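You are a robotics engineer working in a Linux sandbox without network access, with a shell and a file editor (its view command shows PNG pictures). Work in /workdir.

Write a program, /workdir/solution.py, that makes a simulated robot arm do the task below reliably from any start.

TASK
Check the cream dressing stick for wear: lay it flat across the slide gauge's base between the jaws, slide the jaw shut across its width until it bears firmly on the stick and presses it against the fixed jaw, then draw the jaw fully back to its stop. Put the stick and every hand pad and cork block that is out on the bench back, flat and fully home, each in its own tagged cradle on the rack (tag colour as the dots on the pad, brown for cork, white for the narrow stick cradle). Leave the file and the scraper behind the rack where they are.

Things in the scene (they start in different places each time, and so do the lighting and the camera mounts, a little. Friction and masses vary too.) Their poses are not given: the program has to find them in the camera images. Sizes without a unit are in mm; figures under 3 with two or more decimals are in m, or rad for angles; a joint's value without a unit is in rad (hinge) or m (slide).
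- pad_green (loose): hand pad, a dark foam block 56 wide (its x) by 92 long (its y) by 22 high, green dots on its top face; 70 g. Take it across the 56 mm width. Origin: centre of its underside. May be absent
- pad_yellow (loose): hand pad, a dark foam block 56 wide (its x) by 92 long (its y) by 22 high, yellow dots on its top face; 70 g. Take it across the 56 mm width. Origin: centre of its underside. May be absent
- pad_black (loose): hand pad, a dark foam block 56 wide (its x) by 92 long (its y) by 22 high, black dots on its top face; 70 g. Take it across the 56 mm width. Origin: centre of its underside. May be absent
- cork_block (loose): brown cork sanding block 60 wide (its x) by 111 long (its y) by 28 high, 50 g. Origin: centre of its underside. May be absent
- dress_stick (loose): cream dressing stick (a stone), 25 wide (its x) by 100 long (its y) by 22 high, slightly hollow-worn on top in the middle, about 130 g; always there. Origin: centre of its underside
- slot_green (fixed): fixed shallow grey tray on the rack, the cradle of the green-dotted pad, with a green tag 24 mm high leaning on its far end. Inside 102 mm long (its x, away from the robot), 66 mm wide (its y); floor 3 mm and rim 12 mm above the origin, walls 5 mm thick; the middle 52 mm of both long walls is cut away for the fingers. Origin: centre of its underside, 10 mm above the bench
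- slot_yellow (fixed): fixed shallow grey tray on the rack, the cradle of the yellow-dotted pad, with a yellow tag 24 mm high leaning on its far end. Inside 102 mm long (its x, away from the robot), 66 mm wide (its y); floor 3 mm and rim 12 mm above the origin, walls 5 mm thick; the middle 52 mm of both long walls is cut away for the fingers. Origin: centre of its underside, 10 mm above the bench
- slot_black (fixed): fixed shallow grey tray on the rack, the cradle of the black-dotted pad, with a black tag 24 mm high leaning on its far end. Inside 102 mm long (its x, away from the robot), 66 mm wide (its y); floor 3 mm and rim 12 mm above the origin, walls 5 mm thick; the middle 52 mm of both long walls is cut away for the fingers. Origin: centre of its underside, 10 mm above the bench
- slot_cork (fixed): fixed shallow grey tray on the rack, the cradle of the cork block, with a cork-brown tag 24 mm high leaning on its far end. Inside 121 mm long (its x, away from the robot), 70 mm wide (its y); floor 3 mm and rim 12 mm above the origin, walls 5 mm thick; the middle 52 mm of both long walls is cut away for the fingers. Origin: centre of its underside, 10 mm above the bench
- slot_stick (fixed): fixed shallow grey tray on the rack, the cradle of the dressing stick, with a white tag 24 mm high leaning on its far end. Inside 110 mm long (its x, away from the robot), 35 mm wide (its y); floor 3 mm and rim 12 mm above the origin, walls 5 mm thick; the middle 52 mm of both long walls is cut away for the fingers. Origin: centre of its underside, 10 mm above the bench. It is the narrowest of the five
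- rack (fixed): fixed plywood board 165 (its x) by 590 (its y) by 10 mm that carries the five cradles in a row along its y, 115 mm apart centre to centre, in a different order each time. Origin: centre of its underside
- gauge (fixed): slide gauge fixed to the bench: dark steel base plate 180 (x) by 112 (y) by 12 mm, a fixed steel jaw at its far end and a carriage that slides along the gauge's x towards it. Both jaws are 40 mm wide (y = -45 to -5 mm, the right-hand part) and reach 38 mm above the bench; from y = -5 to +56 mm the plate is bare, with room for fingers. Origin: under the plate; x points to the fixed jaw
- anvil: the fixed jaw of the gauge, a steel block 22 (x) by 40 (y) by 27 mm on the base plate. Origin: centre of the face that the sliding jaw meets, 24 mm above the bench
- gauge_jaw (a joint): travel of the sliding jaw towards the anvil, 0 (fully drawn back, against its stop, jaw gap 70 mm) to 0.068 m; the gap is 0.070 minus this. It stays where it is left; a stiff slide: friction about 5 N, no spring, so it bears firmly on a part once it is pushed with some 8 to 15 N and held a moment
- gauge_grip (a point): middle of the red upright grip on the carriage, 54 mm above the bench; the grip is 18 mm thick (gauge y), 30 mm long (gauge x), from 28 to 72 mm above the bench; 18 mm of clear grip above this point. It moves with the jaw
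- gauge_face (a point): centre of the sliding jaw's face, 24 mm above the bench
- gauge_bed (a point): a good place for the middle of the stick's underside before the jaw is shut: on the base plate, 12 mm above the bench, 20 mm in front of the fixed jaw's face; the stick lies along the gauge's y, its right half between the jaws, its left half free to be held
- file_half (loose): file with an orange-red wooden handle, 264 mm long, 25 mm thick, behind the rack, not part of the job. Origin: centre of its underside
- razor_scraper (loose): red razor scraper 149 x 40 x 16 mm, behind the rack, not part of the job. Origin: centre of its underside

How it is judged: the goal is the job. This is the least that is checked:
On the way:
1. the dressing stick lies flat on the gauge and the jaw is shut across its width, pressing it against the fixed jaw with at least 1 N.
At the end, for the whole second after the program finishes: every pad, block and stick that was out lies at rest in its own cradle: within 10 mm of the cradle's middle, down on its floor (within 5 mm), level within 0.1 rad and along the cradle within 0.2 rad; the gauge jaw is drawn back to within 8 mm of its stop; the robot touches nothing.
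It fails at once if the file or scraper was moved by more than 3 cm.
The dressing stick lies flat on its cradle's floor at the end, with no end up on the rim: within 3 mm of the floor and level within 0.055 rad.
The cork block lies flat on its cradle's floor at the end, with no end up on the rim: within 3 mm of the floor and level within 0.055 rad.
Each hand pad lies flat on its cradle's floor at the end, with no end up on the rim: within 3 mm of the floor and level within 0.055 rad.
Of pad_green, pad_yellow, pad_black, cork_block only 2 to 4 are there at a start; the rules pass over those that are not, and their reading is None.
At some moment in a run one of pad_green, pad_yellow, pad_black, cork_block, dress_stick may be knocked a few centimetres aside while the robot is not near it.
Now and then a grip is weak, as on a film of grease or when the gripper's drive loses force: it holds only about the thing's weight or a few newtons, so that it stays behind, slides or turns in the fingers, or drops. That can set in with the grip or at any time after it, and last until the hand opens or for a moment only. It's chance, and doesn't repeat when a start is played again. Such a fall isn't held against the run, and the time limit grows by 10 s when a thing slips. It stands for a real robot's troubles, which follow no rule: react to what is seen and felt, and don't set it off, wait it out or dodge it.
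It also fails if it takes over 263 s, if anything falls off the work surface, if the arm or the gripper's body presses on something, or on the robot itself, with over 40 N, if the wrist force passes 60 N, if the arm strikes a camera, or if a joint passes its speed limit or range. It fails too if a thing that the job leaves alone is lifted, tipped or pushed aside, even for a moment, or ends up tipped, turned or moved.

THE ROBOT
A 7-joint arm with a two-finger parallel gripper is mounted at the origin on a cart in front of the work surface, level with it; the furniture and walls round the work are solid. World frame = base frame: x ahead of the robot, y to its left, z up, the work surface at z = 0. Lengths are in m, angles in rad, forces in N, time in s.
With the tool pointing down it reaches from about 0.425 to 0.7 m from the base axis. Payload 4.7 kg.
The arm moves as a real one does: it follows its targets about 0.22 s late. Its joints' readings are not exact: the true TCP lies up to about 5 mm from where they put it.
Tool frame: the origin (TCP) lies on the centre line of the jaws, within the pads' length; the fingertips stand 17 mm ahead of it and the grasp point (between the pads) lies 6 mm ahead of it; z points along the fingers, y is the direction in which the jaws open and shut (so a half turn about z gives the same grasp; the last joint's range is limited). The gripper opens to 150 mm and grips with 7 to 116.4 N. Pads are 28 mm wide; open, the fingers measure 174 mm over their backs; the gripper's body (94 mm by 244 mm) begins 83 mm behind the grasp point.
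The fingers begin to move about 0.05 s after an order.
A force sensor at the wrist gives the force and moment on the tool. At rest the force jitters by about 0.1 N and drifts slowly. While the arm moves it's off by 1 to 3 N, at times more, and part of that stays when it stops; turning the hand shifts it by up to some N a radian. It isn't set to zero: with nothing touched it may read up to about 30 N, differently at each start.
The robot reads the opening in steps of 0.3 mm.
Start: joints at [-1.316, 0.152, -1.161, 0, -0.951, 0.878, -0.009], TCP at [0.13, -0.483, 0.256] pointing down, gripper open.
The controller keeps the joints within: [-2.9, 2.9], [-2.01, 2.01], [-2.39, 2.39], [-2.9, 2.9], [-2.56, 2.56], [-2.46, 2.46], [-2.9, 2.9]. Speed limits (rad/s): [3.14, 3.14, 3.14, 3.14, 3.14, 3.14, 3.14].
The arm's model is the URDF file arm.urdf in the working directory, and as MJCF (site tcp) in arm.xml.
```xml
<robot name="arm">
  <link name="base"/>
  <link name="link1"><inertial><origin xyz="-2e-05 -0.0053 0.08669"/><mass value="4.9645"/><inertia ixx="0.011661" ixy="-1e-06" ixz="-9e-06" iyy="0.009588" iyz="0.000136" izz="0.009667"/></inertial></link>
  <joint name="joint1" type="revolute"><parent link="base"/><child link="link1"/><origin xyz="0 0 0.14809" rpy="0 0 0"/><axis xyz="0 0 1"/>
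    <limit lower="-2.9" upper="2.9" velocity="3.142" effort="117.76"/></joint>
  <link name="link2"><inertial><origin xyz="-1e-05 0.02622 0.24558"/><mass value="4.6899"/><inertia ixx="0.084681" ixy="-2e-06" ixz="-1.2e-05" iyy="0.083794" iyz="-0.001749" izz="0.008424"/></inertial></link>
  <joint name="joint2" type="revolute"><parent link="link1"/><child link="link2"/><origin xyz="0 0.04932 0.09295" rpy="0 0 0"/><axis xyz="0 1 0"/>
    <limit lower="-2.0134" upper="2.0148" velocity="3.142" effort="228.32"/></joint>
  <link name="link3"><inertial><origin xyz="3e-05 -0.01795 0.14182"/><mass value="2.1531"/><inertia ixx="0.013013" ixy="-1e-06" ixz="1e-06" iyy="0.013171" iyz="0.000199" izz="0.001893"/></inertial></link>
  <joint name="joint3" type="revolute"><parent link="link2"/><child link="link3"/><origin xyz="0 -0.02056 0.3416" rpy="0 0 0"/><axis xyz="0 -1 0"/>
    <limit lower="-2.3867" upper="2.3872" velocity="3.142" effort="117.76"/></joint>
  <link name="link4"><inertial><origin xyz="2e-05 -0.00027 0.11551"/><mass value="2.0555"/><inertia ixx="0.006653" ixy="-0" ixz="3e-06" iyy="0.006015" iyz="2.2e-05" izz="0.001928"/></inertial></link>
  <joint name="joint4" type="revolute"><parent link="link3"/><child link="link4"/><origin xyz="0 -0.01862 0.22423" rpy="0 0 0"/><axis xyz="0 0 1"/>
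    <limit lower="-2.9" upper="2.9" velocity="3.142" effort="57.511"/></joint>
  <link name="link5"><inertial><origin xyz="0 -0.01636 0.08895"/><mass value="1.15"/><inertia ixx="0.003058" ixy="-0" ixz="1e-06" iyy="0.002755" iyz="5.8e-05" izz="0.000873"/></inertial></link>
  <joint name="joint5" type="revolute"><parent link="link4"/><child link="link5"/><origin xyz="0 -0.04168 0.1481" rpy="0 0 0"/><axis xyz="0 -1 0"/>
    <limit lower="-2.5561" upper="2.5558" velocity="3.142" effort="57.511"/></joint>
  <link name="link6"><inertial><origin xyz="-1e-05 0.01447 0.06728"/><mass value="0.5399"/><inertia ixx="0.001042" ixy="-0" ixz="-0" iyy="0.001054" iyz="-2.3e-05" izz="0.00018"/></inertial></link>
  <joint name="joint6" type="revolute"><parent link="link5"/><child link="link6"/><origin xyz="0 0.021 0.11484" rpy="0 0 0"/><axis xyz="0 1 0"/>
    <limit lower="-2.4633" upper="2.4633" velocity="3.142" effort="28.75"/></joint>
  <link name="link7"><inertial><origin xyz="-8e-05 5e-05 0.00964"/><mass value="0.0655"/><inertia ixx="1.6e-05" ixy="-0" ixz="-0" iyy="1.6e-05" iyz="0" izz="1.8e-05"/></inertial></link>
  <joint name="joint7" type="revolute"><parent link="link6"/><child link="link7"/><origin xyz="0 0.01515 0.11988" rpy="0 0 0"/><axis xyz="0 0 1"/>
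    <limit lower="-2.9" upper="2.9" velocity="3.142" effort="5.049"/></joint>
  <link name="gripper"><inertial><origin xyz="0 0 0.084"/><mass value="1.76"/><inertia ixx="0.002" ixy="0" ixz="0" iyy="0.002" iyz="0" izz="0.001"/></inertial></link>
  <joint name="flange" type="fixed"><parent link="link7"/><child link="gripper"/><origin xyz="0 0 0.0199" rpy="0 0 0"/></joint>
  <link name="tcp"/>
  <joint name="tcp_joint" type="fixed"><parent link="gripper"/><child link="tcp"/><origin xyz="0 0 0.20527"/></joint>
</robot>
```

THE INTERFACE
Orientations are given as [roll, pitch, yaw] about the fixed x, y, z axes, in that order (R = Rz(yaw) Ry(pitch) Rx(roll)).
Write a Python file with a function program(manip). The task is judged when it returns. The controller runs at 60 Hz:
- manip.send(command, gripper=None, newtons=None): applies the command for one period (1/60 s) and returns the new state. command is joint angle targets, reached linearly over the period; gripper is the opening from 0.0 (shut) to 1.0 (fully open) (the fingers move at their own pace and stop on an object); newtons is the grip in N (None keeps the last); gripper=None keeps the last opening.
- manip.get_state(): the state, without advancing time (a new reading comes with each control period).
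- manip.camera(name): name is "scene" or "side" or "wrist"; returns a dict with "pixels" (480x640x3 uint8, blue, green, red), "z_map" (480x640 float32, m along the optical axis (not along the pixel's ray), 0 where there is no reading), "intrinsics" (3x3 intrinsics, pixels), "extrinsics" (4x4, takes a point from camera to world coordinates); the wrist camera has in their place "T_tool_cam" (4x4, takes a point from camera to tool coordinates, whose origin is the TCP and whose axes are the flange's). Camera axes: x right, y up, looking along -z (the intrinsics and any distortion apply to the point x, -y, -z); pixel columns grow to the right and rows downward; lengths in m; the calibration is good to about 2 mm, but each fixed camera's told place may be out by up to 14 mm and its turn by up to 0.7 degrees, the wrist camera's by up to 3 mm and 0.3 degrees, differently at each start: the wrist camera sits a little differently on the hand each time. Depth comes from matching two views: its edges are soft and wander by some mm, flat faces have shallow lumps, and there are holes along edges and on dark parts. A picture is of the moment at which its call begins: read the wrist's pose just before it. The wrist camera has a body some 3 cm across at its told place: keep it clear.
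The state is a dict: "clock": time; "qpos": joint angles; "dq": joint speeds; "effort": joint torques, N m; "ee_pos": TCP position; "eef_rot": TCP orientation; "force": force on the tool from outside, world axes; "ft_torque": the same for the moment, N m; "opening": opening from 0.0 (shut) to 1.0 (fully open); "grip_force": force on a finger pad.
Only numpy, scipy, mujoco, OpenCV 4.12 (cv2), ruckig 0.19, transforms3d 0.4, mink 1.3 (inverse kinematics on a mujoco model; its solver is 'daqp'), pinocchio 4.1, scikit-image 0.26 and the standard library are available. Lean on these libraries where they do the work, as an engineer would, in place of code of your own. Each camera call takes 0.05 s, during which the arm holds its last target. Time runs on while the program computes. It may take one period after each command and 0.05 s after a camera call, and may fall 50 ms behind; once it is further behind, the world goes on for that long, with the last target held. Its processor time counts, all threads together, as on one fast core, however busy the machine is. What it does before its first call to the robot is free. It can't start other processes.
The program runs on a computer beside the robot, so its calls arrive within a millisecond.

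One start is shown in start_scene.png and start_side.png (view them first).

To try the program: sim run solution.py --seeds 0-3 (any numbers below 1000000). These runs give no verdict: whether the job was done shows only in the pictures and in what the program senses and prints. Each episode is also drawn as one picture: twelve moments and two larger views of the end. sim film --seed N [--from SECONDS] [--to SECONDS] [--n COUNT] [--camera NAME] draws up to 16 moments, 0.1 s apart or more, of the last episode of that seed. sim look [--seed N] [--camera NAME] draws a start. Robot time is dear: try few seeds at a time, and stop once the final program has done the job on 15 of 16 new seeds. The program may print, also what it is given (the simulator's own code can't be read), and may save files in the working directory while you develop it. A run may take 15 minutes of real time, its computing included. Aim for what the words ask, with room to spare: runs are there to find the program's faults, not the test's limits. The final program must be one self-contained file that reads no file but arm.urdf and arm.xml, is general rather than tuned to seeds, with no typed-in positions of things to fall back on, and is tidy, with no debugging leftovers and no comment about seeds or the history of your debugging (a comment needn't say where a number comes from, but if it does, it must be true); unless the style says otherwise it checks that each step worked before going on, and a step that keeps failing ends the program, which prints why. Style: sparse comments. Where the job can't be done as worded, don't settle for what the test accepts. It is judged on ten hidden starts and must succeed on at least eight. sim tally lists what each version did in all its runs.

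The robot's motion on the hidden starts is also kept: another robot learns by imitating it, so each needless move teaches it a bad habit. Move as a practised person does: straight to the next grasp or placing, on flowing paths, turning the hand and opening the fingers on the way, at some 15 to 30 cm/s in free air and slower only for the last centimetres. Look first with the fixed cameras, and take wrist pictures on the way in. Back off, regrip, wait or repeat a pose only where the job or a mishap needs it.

View /workdir/start_scene.png

View /workdir/start_side.png

```bash
cd /workdir; ls -la; cat arm.xml; sim --help; sim run --help; sim look --help; sim film --help; nproc
```

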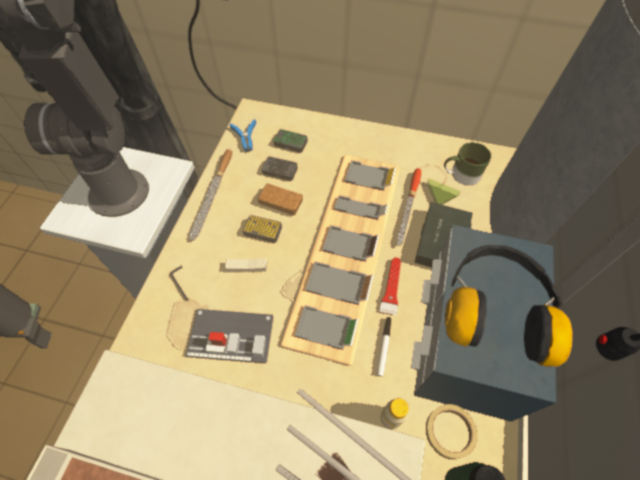

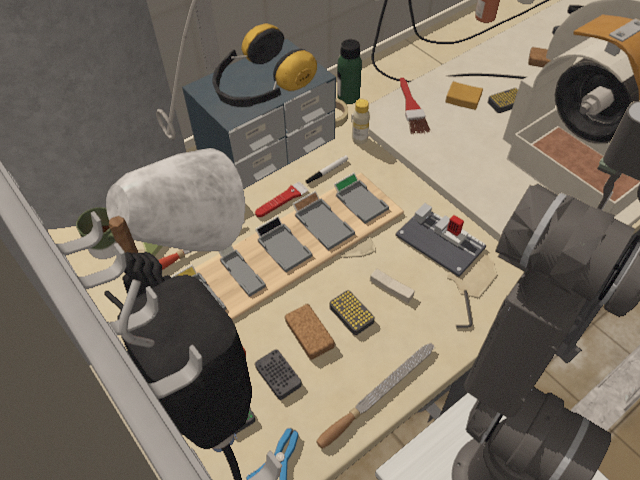

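```text
total 840
drwxr-xr-x  3 agent agent   4096 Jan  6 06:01 .
drwxr-xr-x 23 root  root    4096 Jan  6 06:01 ..
-rw-r--r--  1 agent agent   3478 Jan  1  1970 arm.urdf
-rw-r--r--  1 agent agent   2418 Jan  1  1970 arm.xml
drwxr-xr-x  2 agent agent   4096 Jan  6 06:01 pics
-rw-r--r--  1 agent agent 314201 Jan  1  1970 start_scene.png
-rw-r--r--  1 agent agent 523968 Jan  1  1970 start_side.png
<mujoco model="arm">
  <compiler angle="radian" eulerseq="XYZ"/>
  <worldbody>
    <body name="link1" pos="0 0 0.14809" euler="0 0 0">
      <joint name="joint1" axis="0 0 1" range="-2.9 2.9" armature="0.675"/>
      <inertial pos="-2e-05 -0.0053 0.08669" mass="4.9645" fullinertia="0.011661 0.009588 0.009667 -1e-06 -9e-06 0.000136"/>
      <body name="link2" pos="0 0.04932 0.09295" euler="0 0 0">
        <joint name="joint2" axis="0 1 0" range="-2.0134 2.0148" armature="1.33"/>
        <inertial pos="-1e-05 0.02622 0.24558" mass="4.6899" fullinertia="0.084681 0.083794 0.008424 -2e-06 -1.2e-05 -0.001749"/>
        <body name="link3" pos="0 -0.02056 0.3416" euler="0 0 0">
          <joint name="joint3" axis="0 -1 0" range="-2.3867 2.3872" armature="0.522"/>
          <inertial pos="3e-05 -0.01795 0.14182" mass="2.1531" fullinertia="0.013013 0.013171 0.001893 -1e-06 1e-06 0.000199"/>
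          <body name="link4" pos="0 -0.01862 0.22423" euler="0 0 0">
            <joint name="joint4" axis="0 0 1" range="-2.9 2.9" armature="0.102"/>
            <inertial pos="2e-05 -0.00027 0.11551" mass="2.0555" fullinertia="0.006653 0.006015 0.001928 -0 3e-06 2.2e-05"/>
            <body name="link5" pos="0 -0.04168 0.1481" euler="0 0 0">
              <joint name="joint5" axis="0 -1 0" range="-2.5561 2.5558" armature="0.101"/>
              <inertial pos="0 -0.01636 0.08895" mass="1.15" fullinertia="0.003058 0.002755 0.000873 -0 1e-06 5.8e-05"/>
              <body name="link6" pos="0 0.021 0.11484" euler="0 0 0">
                <joint name="joint6" axis="0 1 0" range="-2.4633 2.4633" armature="0.0482"/>
                <inertial pos="-1e-05 0.01447 0.06728" mass="0.5399" fullinertia="0.001042 0.001054 0.00018 -0 -0 -2.3e-05"/>
                <body name="link7" pos="0 0.01515 0.11988" euler="0 0 0">
                  <joint name="joint7" axis="0 0 1" range="-2.9 2.9" armature="0.00786"/>
                  <inertial pos="-8e-05 5e-05 0.00964" mass="0.0655" fullinertia="1.6e-05 1.6e-05 1.8e-05 -0 -0 0"/>
                  <body name="gripper" pos="0 0 0.0199" euler="0 0 0">
                    <inertial pos="0 0 0.084" mass="1.76" diaginertia="0.002 0.002 0.001"/>
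                    <site name="tcp" pos="0 0 0.20527"/>
                  </body>
                </body>
              </body>
            </body>
          </body>
        </body>
      </body>
    </body>
  </worldbody>
</mujoco>usage: sim [-h] {run,look,film,tally} ...

positional arguments:
  {run,look,film,tally}

options:
  -h, --help            show this help message and exit
usage: sim run [-h] [--seeds SEEDS] [--film] program

positional arguments:
  program

options:
  -h, --help     show this help message and exit
  --seeds SEEDS
  --film
usage: sim look [-h] [--seed SEED] [--camera CAMERA]

options:
  -h, --help       show this help message and exit
  --seed SEED
  --camera CAMERA
usage: sim film [-h] [--seed SEED] [--from START] [--to STOP] [--n N]
                [--camera CAMERA]

options:
  -h, --help       show this help message and exit
  --seed SEED
  --from START
  --to STOP
  --n N
  --camera CAMERA
4
```

```bash
cd /workdir; mkdir -p dev data; cat > dev/cap.py <<'E'
import numpy as np, pickle, time
def program(manip):
    s=manip.get_state()
    d={'state':s}
    for n in ('scene','side','wrist'):
        d[n]=manip.camera(n)
    d['scene2']=manip.camera('scene')
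    k=int(time.time()*1000)
    pickle.dump(d,open(f'/workdir/data/cap_{k}.pkl','wb'))
    print(k,s)
    for n in ('scene','side','wrist'):
        print({a:np.round(b,3) for a,b in d[n].items() if a not in('pixels','z_map')})
E
time sim run dev/cap.py --seeds 0-1; ls data pics
```

```text
seed 0: ran (1.5 s)
  peaks (forces smoothed over 0.04 s; joint_speed as a share of its limit): {'wrist_N': 4.0, 'joint_speed': 0.02}
  printed:
    1799215544879 {'clock': 0.0, 'qpos': array([-1.3169593 ,  0.15912065, -1.17160921,  0.00443474, -0.95638893,
            0.87467157, -0.00930479]), 'dq': array([-0.0017649 , -0.01278734,  0.0211139 , -0.00055261,  0.00383696,
            0.02814311,  0.0003788 ]), 'effort': array([ -0.06545483, -28.6306221 ,  22.82008888,  -0.83531074,
             2.75395021,   0.05258297,   0.06309499]), 'ee_pos': array([ 0.13070881, -0.47792119,  0.24644735]), 'eef_rot': array([ 3.13709647, -0.02015429,  1.8350814 ]), 'force': array([  3.80597996,   7.36544888, -12.34033868]), 'ft_torque': array([ 0.24063298, -0.24759361, -0.07478924]), 'grip_force': 0.0, 'opening': 0.9996665777540676}
    {'intrinsics': array([[431.246,   0.   , 319.074],
           [  0.   , 431.246, 236.13 ],
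           [  0.   ,   0.   ,   1.   ]]), 'extrinsics': array([[ 0.961, -0.22 ,  0.168,  0.735],
           [ 0.276,  0.803, -0.529, -0.589],
           [-0.018,  0.554,  0.832,  0.936],
           [ 0.   ,  0.   ,  0.   ,  1.   ]])}
    {'intrinsics': array([[605.394,   0.   , 317.727],
           [  0.   , 605.394, 247.951],
           [  0.   ,   0.   ,   1.   ]]), 'extrinsics': array([[-0.602,  0.635, -0.484, -0.073],
           [-0.799, -0.486,  0.355,  0.431],
           [-0.01 ,  0.601,  0.8  ,  1.111],
           [ 0.   ,  0.   ,  0.   ,  1.   ]])}
    {'intrinsics': array([[419.024,   0.   , 324.47 ],
           [  0.   , 419.024, 242.506],
           [  0.   ,   0.   ,   1.   ]]), 'T_tool_cam': array([[ 0.   , -0.976, -0.218, -0.071],
           [-1.   , -0.   , -0.001,  0.02 ],
           [ 0.   ,  0.218, -0.976, -0.185],
           [ 0.   ,  0.   ,  0.   ,  1.   ]])}
seed 1: ran (1.5 s)
  peaks (forces smoothed over 0.04 s; joint_speed as a share of its limit): {'wrist_N': 4.0, 'joint_speed': 0.02}
  printed:
    1799215544641 {'clock': 0.0, 'qpos': array([-1.31695758,  0.15912223, -1.17161161,  0.00443303, -0.95638844,
            0.87467612, -0.00930819]), 'dq': array([-0.00154191, -0.01222102,  0.02402325,  0.0007666 ,  0.00402837,
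            0.02698561,  0.00081568]), 'effort': array([ -0.05622449, -28.56193959,  22.85310708,  -0.75355187,
             2.81513173,   0.07896188,   0.06201961]), 'ee_pos': array([ 0.13070838, -0.47791907,  0.24644558]), 'eef_rot': array([ 3.13709798, -0.02016233,  1.8350861 ]), 'force': array([ 1.11074923, -6.98579464, -3.18115452]), 'ft_torque': array([-0.0846523 , -0.00901482, -0.02031812]), 'grip_force': 0.0, 'opening': 0.9996665777540676}
    {'intrinsics': array([[431.246,   0.   , 319.074],
           [  0.   , 431.246, 236.13 ],
           [  0.   ,   0.   ,   1.   ]]), 'extrinsics': array([[ 0.966, -0.219,  0.14 ,  0.755],
           [ 0.26 ,  0.809, -0.528, -0.568],
           [ 0.003,  0.546,  0.838,  0.931],
           [ 0.   ,  0.   ,  0.   ,  1.   ]])}
    {'intrinsics': array([[605.394,   0.   , 317.727],
           [  0.   , 605.394, 247.951],
           [  0.   ,   0.   ,   1.   ]]), 'extrinsics': array([[-6.200e-01,  6.330e-01, -4.630e-01, -5.500e-02],
           [-7.840e-01, -5.020e-01,  3.650e-01,  4.350e-01],
           [-1.000e-03,  5.890e-01,  8.080e-01,  1.135e+00],
           [ 0.000e+00,  0.000e+00,  0.000e+00,  1.000e+00]])}
    {'intrinsics': array([[419.024,   0.   , 324.47 ],
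           [  0.   , 419.024, 242.506],
           [  0.   ,   0.   ,   1.   ]]), 'T_tool_cam': array([[ 0.   , -0.976, -0.218, -0.071],
           [-1.   , -0.   , -0.001,  0.02 ],
           [ 0.   ,  0.218, -0.976, -0.185],
           [ 0.   ,  0.   ,  0.   ,  1.   ]])}
2 run
data:
cap_1799215544641.pkl
cap_1799215544879.pkl

pics:

real	0m21.006s
user	0m0.050s
sys	0m0.005s
```

```bash
cd /workdir; mv data/cap_1799215544879.pkl data/c0.pkl; mv data/cap_1799215544641.pkl data/c1.pkl
sed -i '/for n in (.scene.,.side.,.wrist.):$/{x;s/^/x/;/xx/{x;d};x}; /print({a/d; s/print(k,s)/print(k)/' dev/cap.py; cat dev/cap.py
sim run dev/cap.py --seeds 2-9 > o.txt; cat o.txt | grep -v peaks | paste - - - | tee /dev/stderr | awk '/seed/{gsub(":","",$2); system("mv data/cap_"$NF".pkl data/c"$2".pkl")}'; ls data pics
cat > dev/ortho.py <<'E'
import numpy as np,pickle,cv2,sys
def cloud(c,T):
    K=c['intrinsics'];z=c['z_map'];v,u=np.mgrid[:480,:640]
    P=np.stack([(u-K[0,2])/K[0,0]*z,-(v-K[1,2])/K[1,1]*z,-z],-1)
    return P@T[:3,:3].T+T[:3,3]
def ortho(c,T,z0,res=.001):
    X,Y=np.meshgrid(np.arange(.25,.9,res),np.arange(.5,-.5,-res))
    P=(np.stack([X,Y,X*0+z0],-1)-T[:3,3])@T[:3,:3];K=c['intrinsics']
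    u=(K[0,0]*P[...,0]/-P[...,2]+K[0,2]).astype('f4');v=(K[1,1]*-P[...,1]/-P[...,2]+K[1,2]).astype('f4')
    h=cloud(c,T)[...,2];hc=cv2.applyColorMap(np.clip((h+.015)/.06*255,0,255).astype('u1'),cv2.COLORMAP_TURBO);hc[c['z_map']==0]=0
    return cv2.remap(c['pixels'],u,v,cv2.INTER_CUBIC),cv2.remap(hc,u,v,0)
if __name__=='__main__':
  for s in range(10):
    d=pickle.load(open(f'data/c{s}.pkl','rb'))
    a=ortho(d['scene'],d['scene']['extrinsics'],.02);b=ortho(d['side'],d['side']['extrinsics'],.02)
    cv2.imwrite(f'data/o{s}.png',np.hstack([a[0],a[1],b[0],b[1]]))
  ds=[pickle.load(open(f'data/c{s}.pkl','rb')) for s in range(1,10)]
  for n in('scene','side'):
    cv2.imwrite(f'data/all_{n}.png',np.vstack([np.hstack([d[n]['pixels'] for d in ds[i:i+3]]) for i in(0,3,6)]))
E
python3 dev/ortho.py
```

View /workdir/data/o0.png

View /workdir/data/all_scene.png

View /workdir/data/all_side.png

```text
import numpy as np, pickle, time
def program(manip):
    s=manip.get_state()
    d={'state':s}
    for n in ('scene','side','wrist'):
        d[n]=manip.camera(n)
    d['scene2']=manip.camera('scene')
    k=int(time.time()*1000)
    pickle.dump(d,open(f'/workdir/data/cap_{k}.pkl','wb'))
    print(k)
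data:
c0.pkl
c1.pkl
c2.pkl
c3.pkl
c4.pkl
c5.pkl
c6.pkl
c7.pkl
c8.pkl
c9.pkl

pics:
seed 2: ran (1.6 s, 0.1 s of it while the program computed)	  printed:	    1799216033576
seed 3: ran (1.5 s)	  printed:	    1799216032761
seed 4: ran (1.57 s, 0.07 s of it while the program computed)	  printed:	    1799216034898
seed 5: ran (1.62 s, 0.12 s of it while the program computed)	  printed:	    1799216034548
seed 6: ran (1.5 s)	  printed:	    1799216042362
seed 7: ran (1.5 s)	  printed:	    1799216045956
seed 8: ran (1.5 s)	  printed:	    1799216047511
seed 9: ran (1.5 s)	  printed:	    1799216047987
8 run
```

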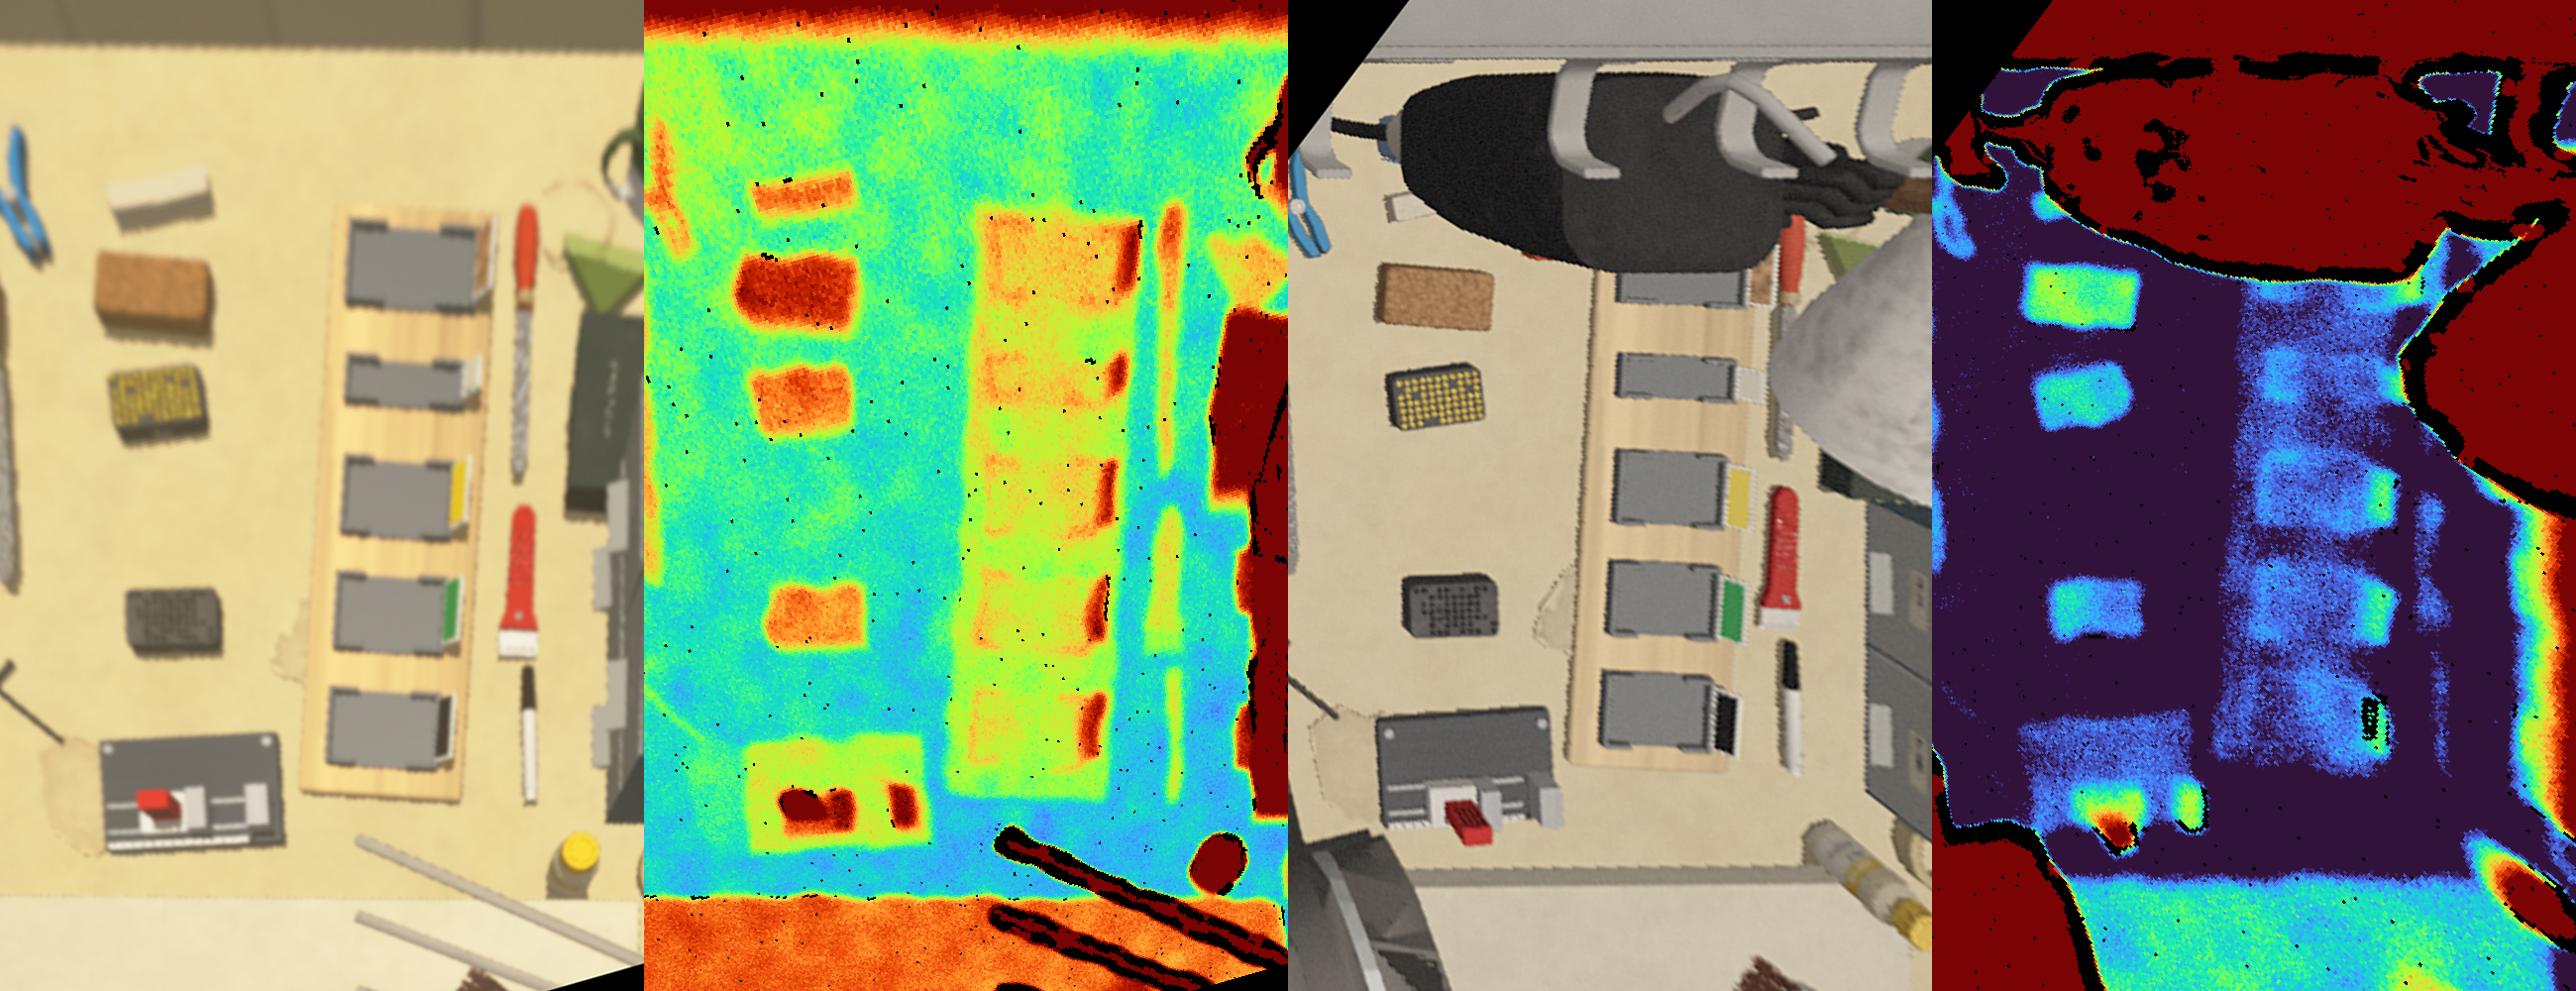

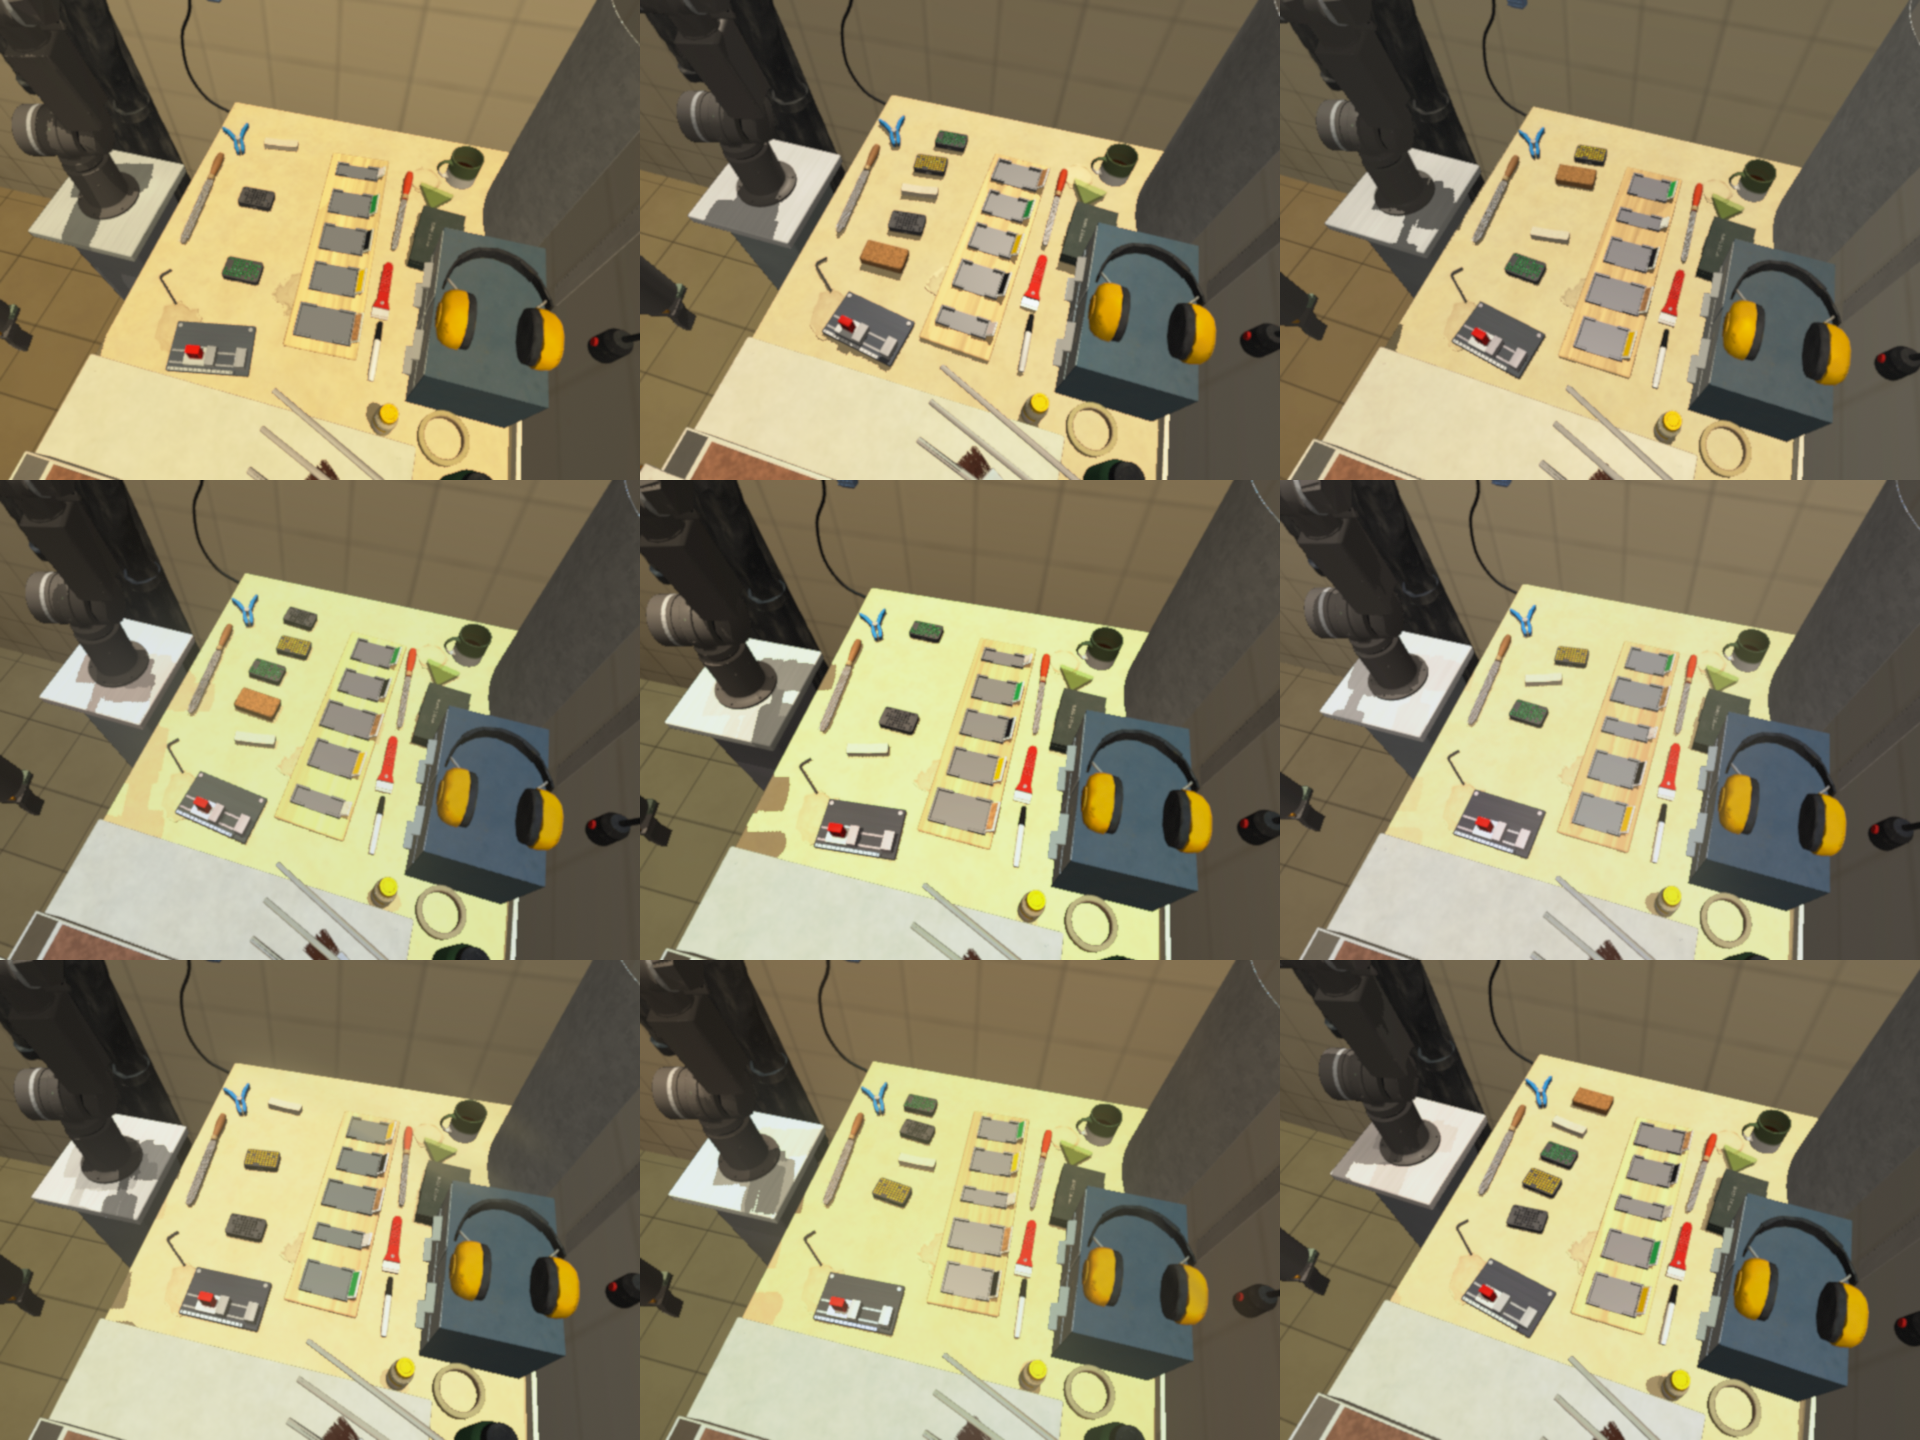

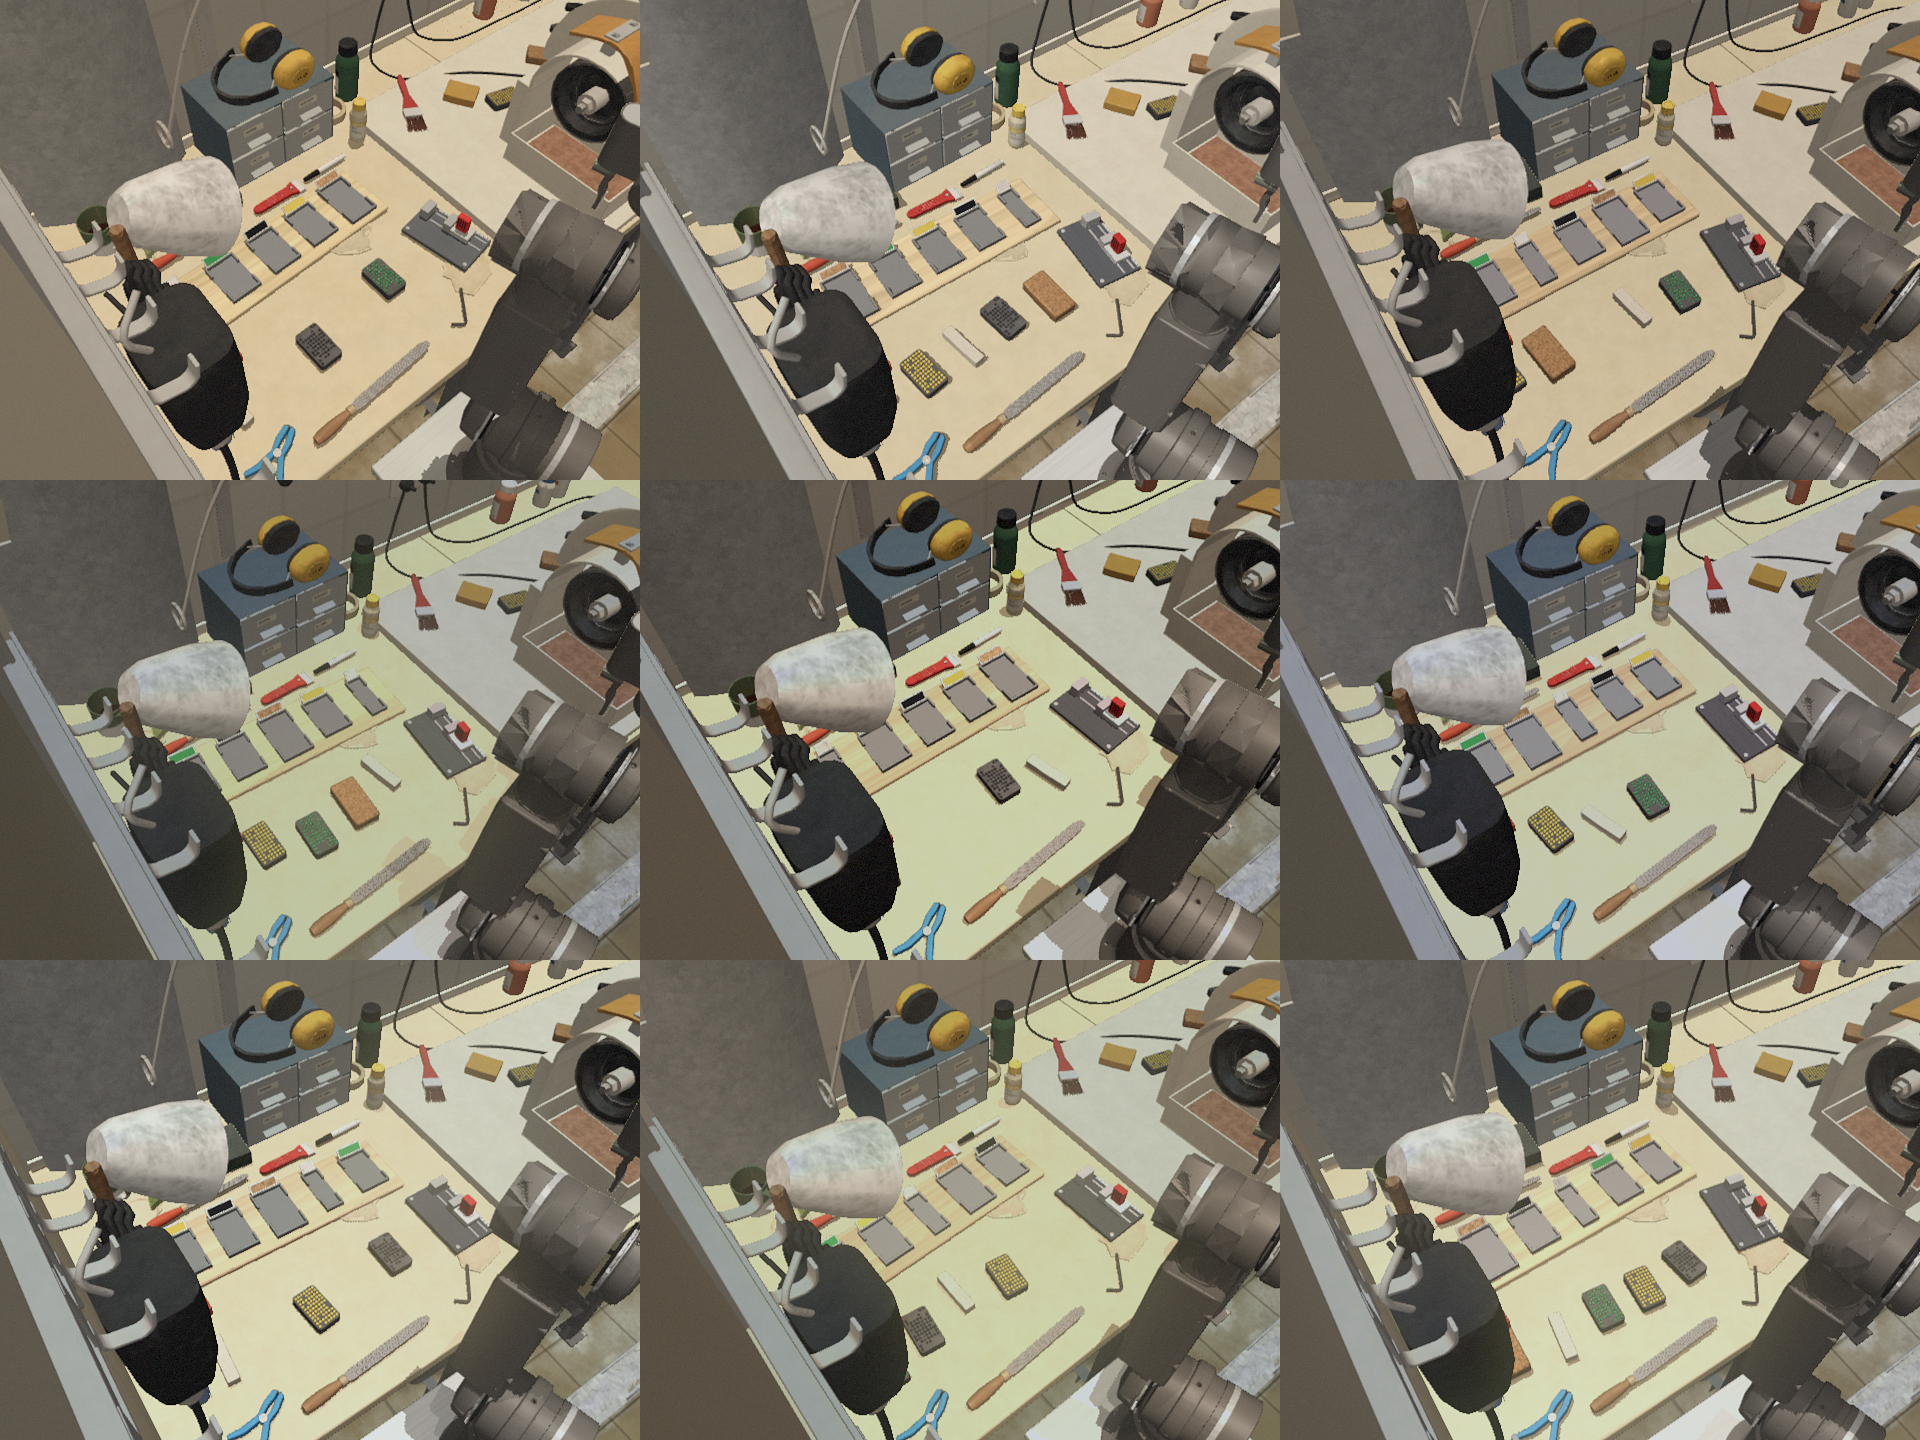

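```bash
cd /workdir; cat > dev/obst.py <<'E'
import sys; sys.path.insert(0,'dev')
from ortho import *
def level(c):
    T=c['extrinsics'].copy();P=cloud(c,T)[c['z_map']>0]
    Q=P[(P[:,0]>.28)&(P[:,0]<.8)&(abs(P[:,1])<.38)&(abs(P[:,2])<.05)]
    A=np.c_[Q[:,:2],np.ones(len(Q))];k=np.ones(len(Q),bool)
    for t in(.004,.003,.003,.003,.003,.003):
        w=np.linalg.lstsq(A[k],Q[k,2],rcond=None)[0];r=Q[:,2]-A@w;k=(r<t)&(r>-.012)
    return w,r[k].std()
H=np.zeros((400,400))-.1;rows=[]
for s in range(10):
    d=pickle.load(open(f'data/c{s}.pkl','rb'));ims=[]
    for n in('scene','side'):
        c=d[n];w,sd=level(c);print(s,n,w.round(4),round(w@[.5,0,1],4),round(sd,4),end=' | ')
        P=cloud(c,c['extrinsics'])[c['z_map']>0]
        if n=='scene':
            W=P[(P[:,0]>.3)&(P[:,0]<.7)&(P[:,1]>.4)&(P[:,2]>.08)];print('wall',np.median(W[:,1]).round(3),end=' ')
        if s<2:
            i=((.8-P[:,1])/.004).astype(int);j=((P[:,0]+.3)/.004).astype(int);k=(i>=0)&(i<400)&(j>=0)&(j<400)
            np.maximum.at(H,(i[k],j[k]),P[k,2])
        o=ortho(c,c['extrinsics'],.038+w@[.45,-.3,1],.0006)[0]
        ims.append(o[1180:1500,120:520])
    print();rows.append(np.vstack(ims))
cv2.imwrite('data/g.png',np.vstack([np.hstack(rows[:5]),np.hstack(rows[5:])]))
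im=cv2.resize(cv2.applyColorMap(np.clip((H+.1)*255,0,255).astype('u1'),cv2.COLORMAP_TURBO),None,fx=2.5,fy=2.5,interpolation=0)
for v in np.arange(-.8,1.3,.2):
    cv2.putText(im,f'{v:.1f}',(int((v+.3)*625),990),0,.5,(255,255,255));cv2.putText(im,f'{v:.1f}',(0,int((.8-v)*625)),0,.5,(255,255,255))
for i in range(10,400,20):
  for j in range(10,400,20):
    m=H[i-10:i+10,j-10:j+10].max()
    if m>.1: cv2.putText(im,f'{m:.2f}',(int(j*2.5)-15,int(i*2.5)),0,.4,(255,255,255))
cv2.imwrite('data/H.png',im)
E
python3 dev/obst.py
```

View /workdir/data/H.png

View /workdir/data/g.png

```text
0 scene [-0.0059  0.0117  0.0081] 0.0051 0.0019 | wall 0.458 0 side [-0.0081  0.0101 -0.02  ] -0.024 0.0022 | 
1 scene [ 0.0042  0.0075 -0.0084] -0.0063 0.0019 | wall 0.449 1 side [-0.0033  0.001  -0.0061] -0.0077 0.0022 | 
2 scene [ 0.0035  0.0139 -0.0055] -0.0038 0.0019 | wall 0.46 2 side [ 0.0102  0.0098 -0.0118] -0.0068 0.0023 | 
3 scene [ 0.0047 -0.0033 -0.0148] -0.0124 0.0019 | wall 0.453 3 side [ 0.0066 -0.0047 -0.0031] 0.0002 0.0022 | 
4 scene [-0.0045  0.0007  0.0094] 0.0072 0.0019 | wall 0.447 4 side [ 0.      0.0124 -0.0152] -0.0151 0.0023 | 
5 scene [-0.0002 -0.0039 -0.0056] -0.0057 0.0019 | wall 0.449 5 side [ 0.0085  0.0097 -0.0043] -0.0 0.0021 | 
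6 scene [ 0.0072  0.0036 -0.0013] 0.0023 0.0019 | wall 0.453 6 side [ 0.0097  0.0009 -0.0043] 0.0005 0.0022 | 
7 scene [-0.0025  0.0058 -0.0068] -0.008 0.0019 | wall 0.463 7 side [ 0.0014  0.0069 -0.0064] -0.0057 0.0021 | 
8 scene [ 0.0101 -0.0063 -0.0192] -0.0142 0.0019 | wall 0.451 8 side [ 0.0013 -0.0006  0.003 ] 0.0036 0.0022 | 
9 scene [ 0.0046  0.0108 -0.0043] -0.002 0.0019 | wall 0.46 9 side [-0.0036  0.014  -0.0219] -0.0237 0.0021 |
```

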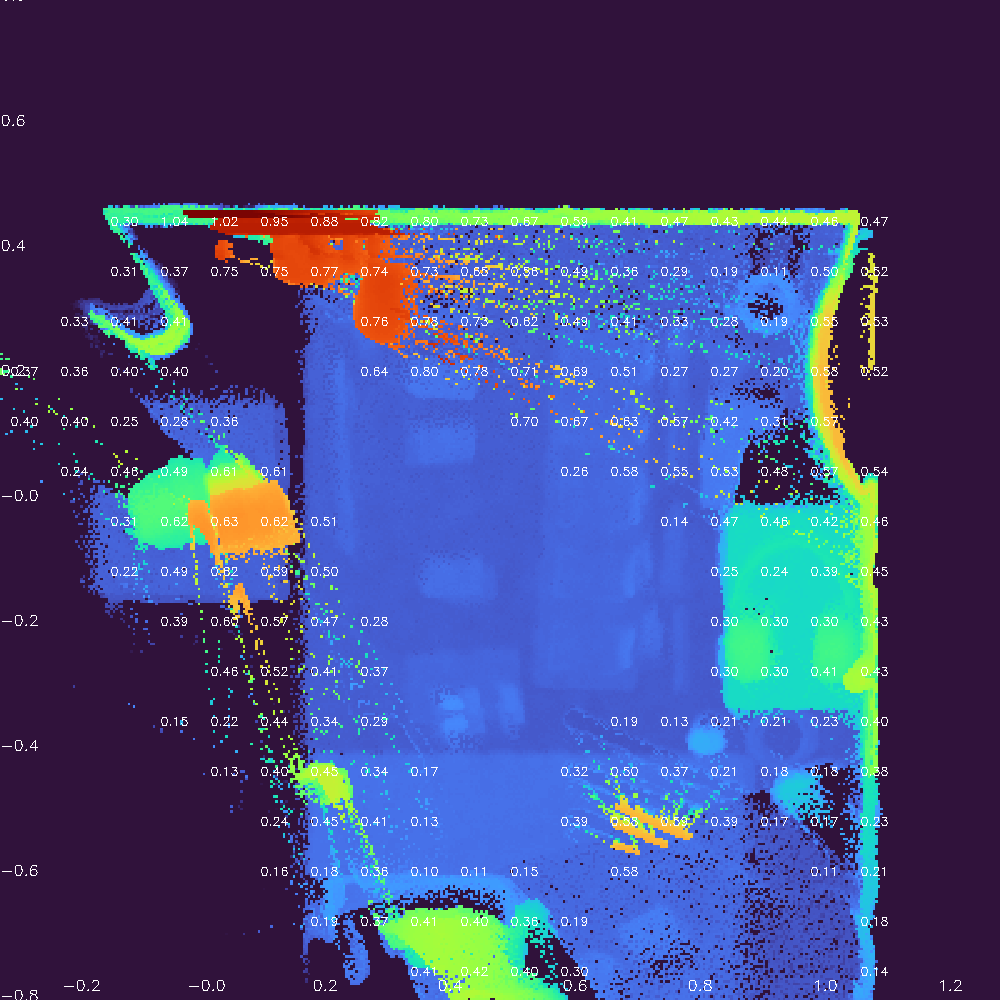

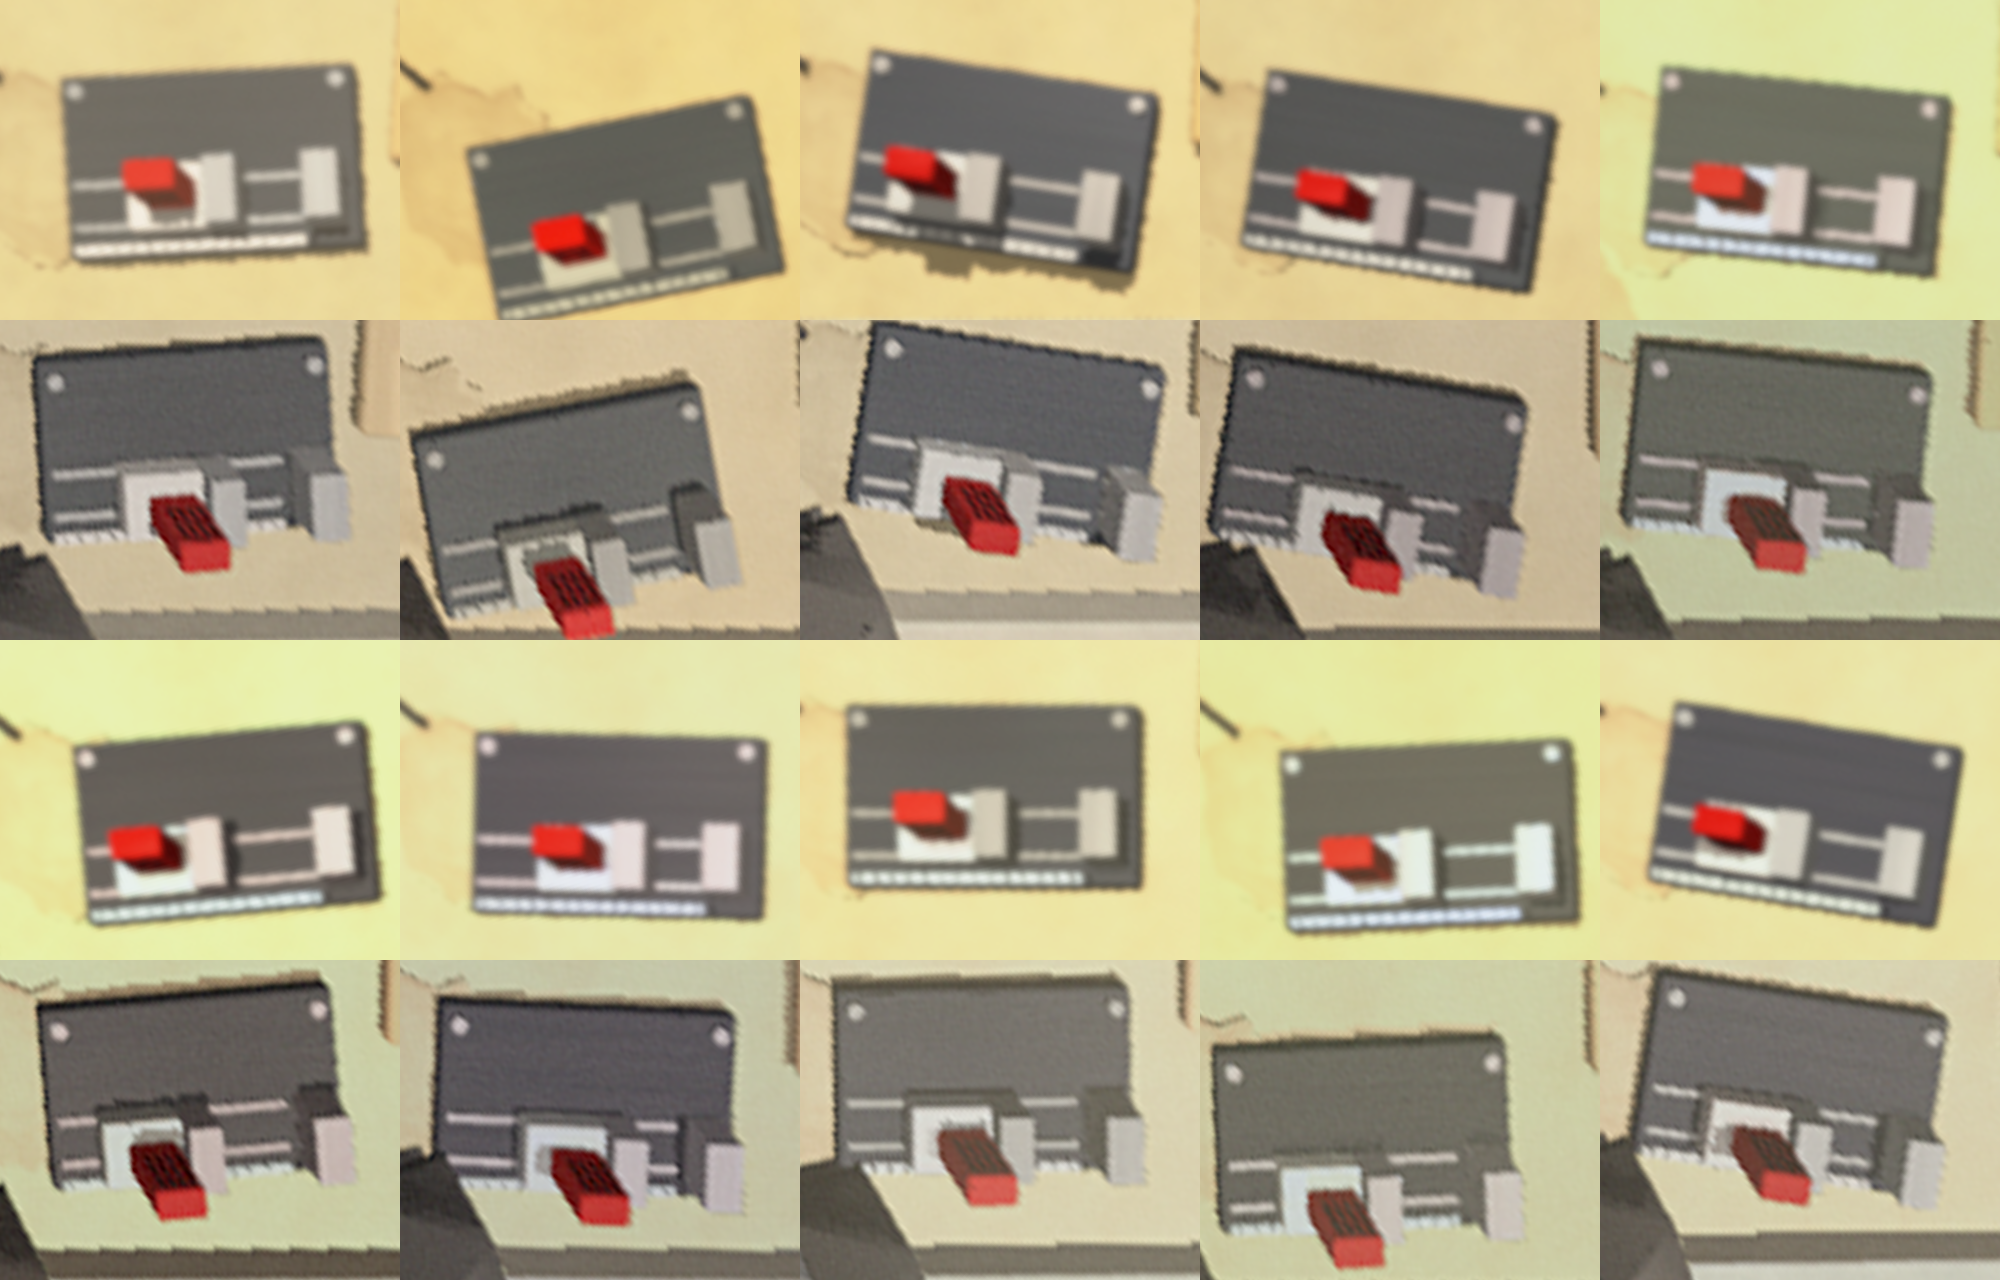

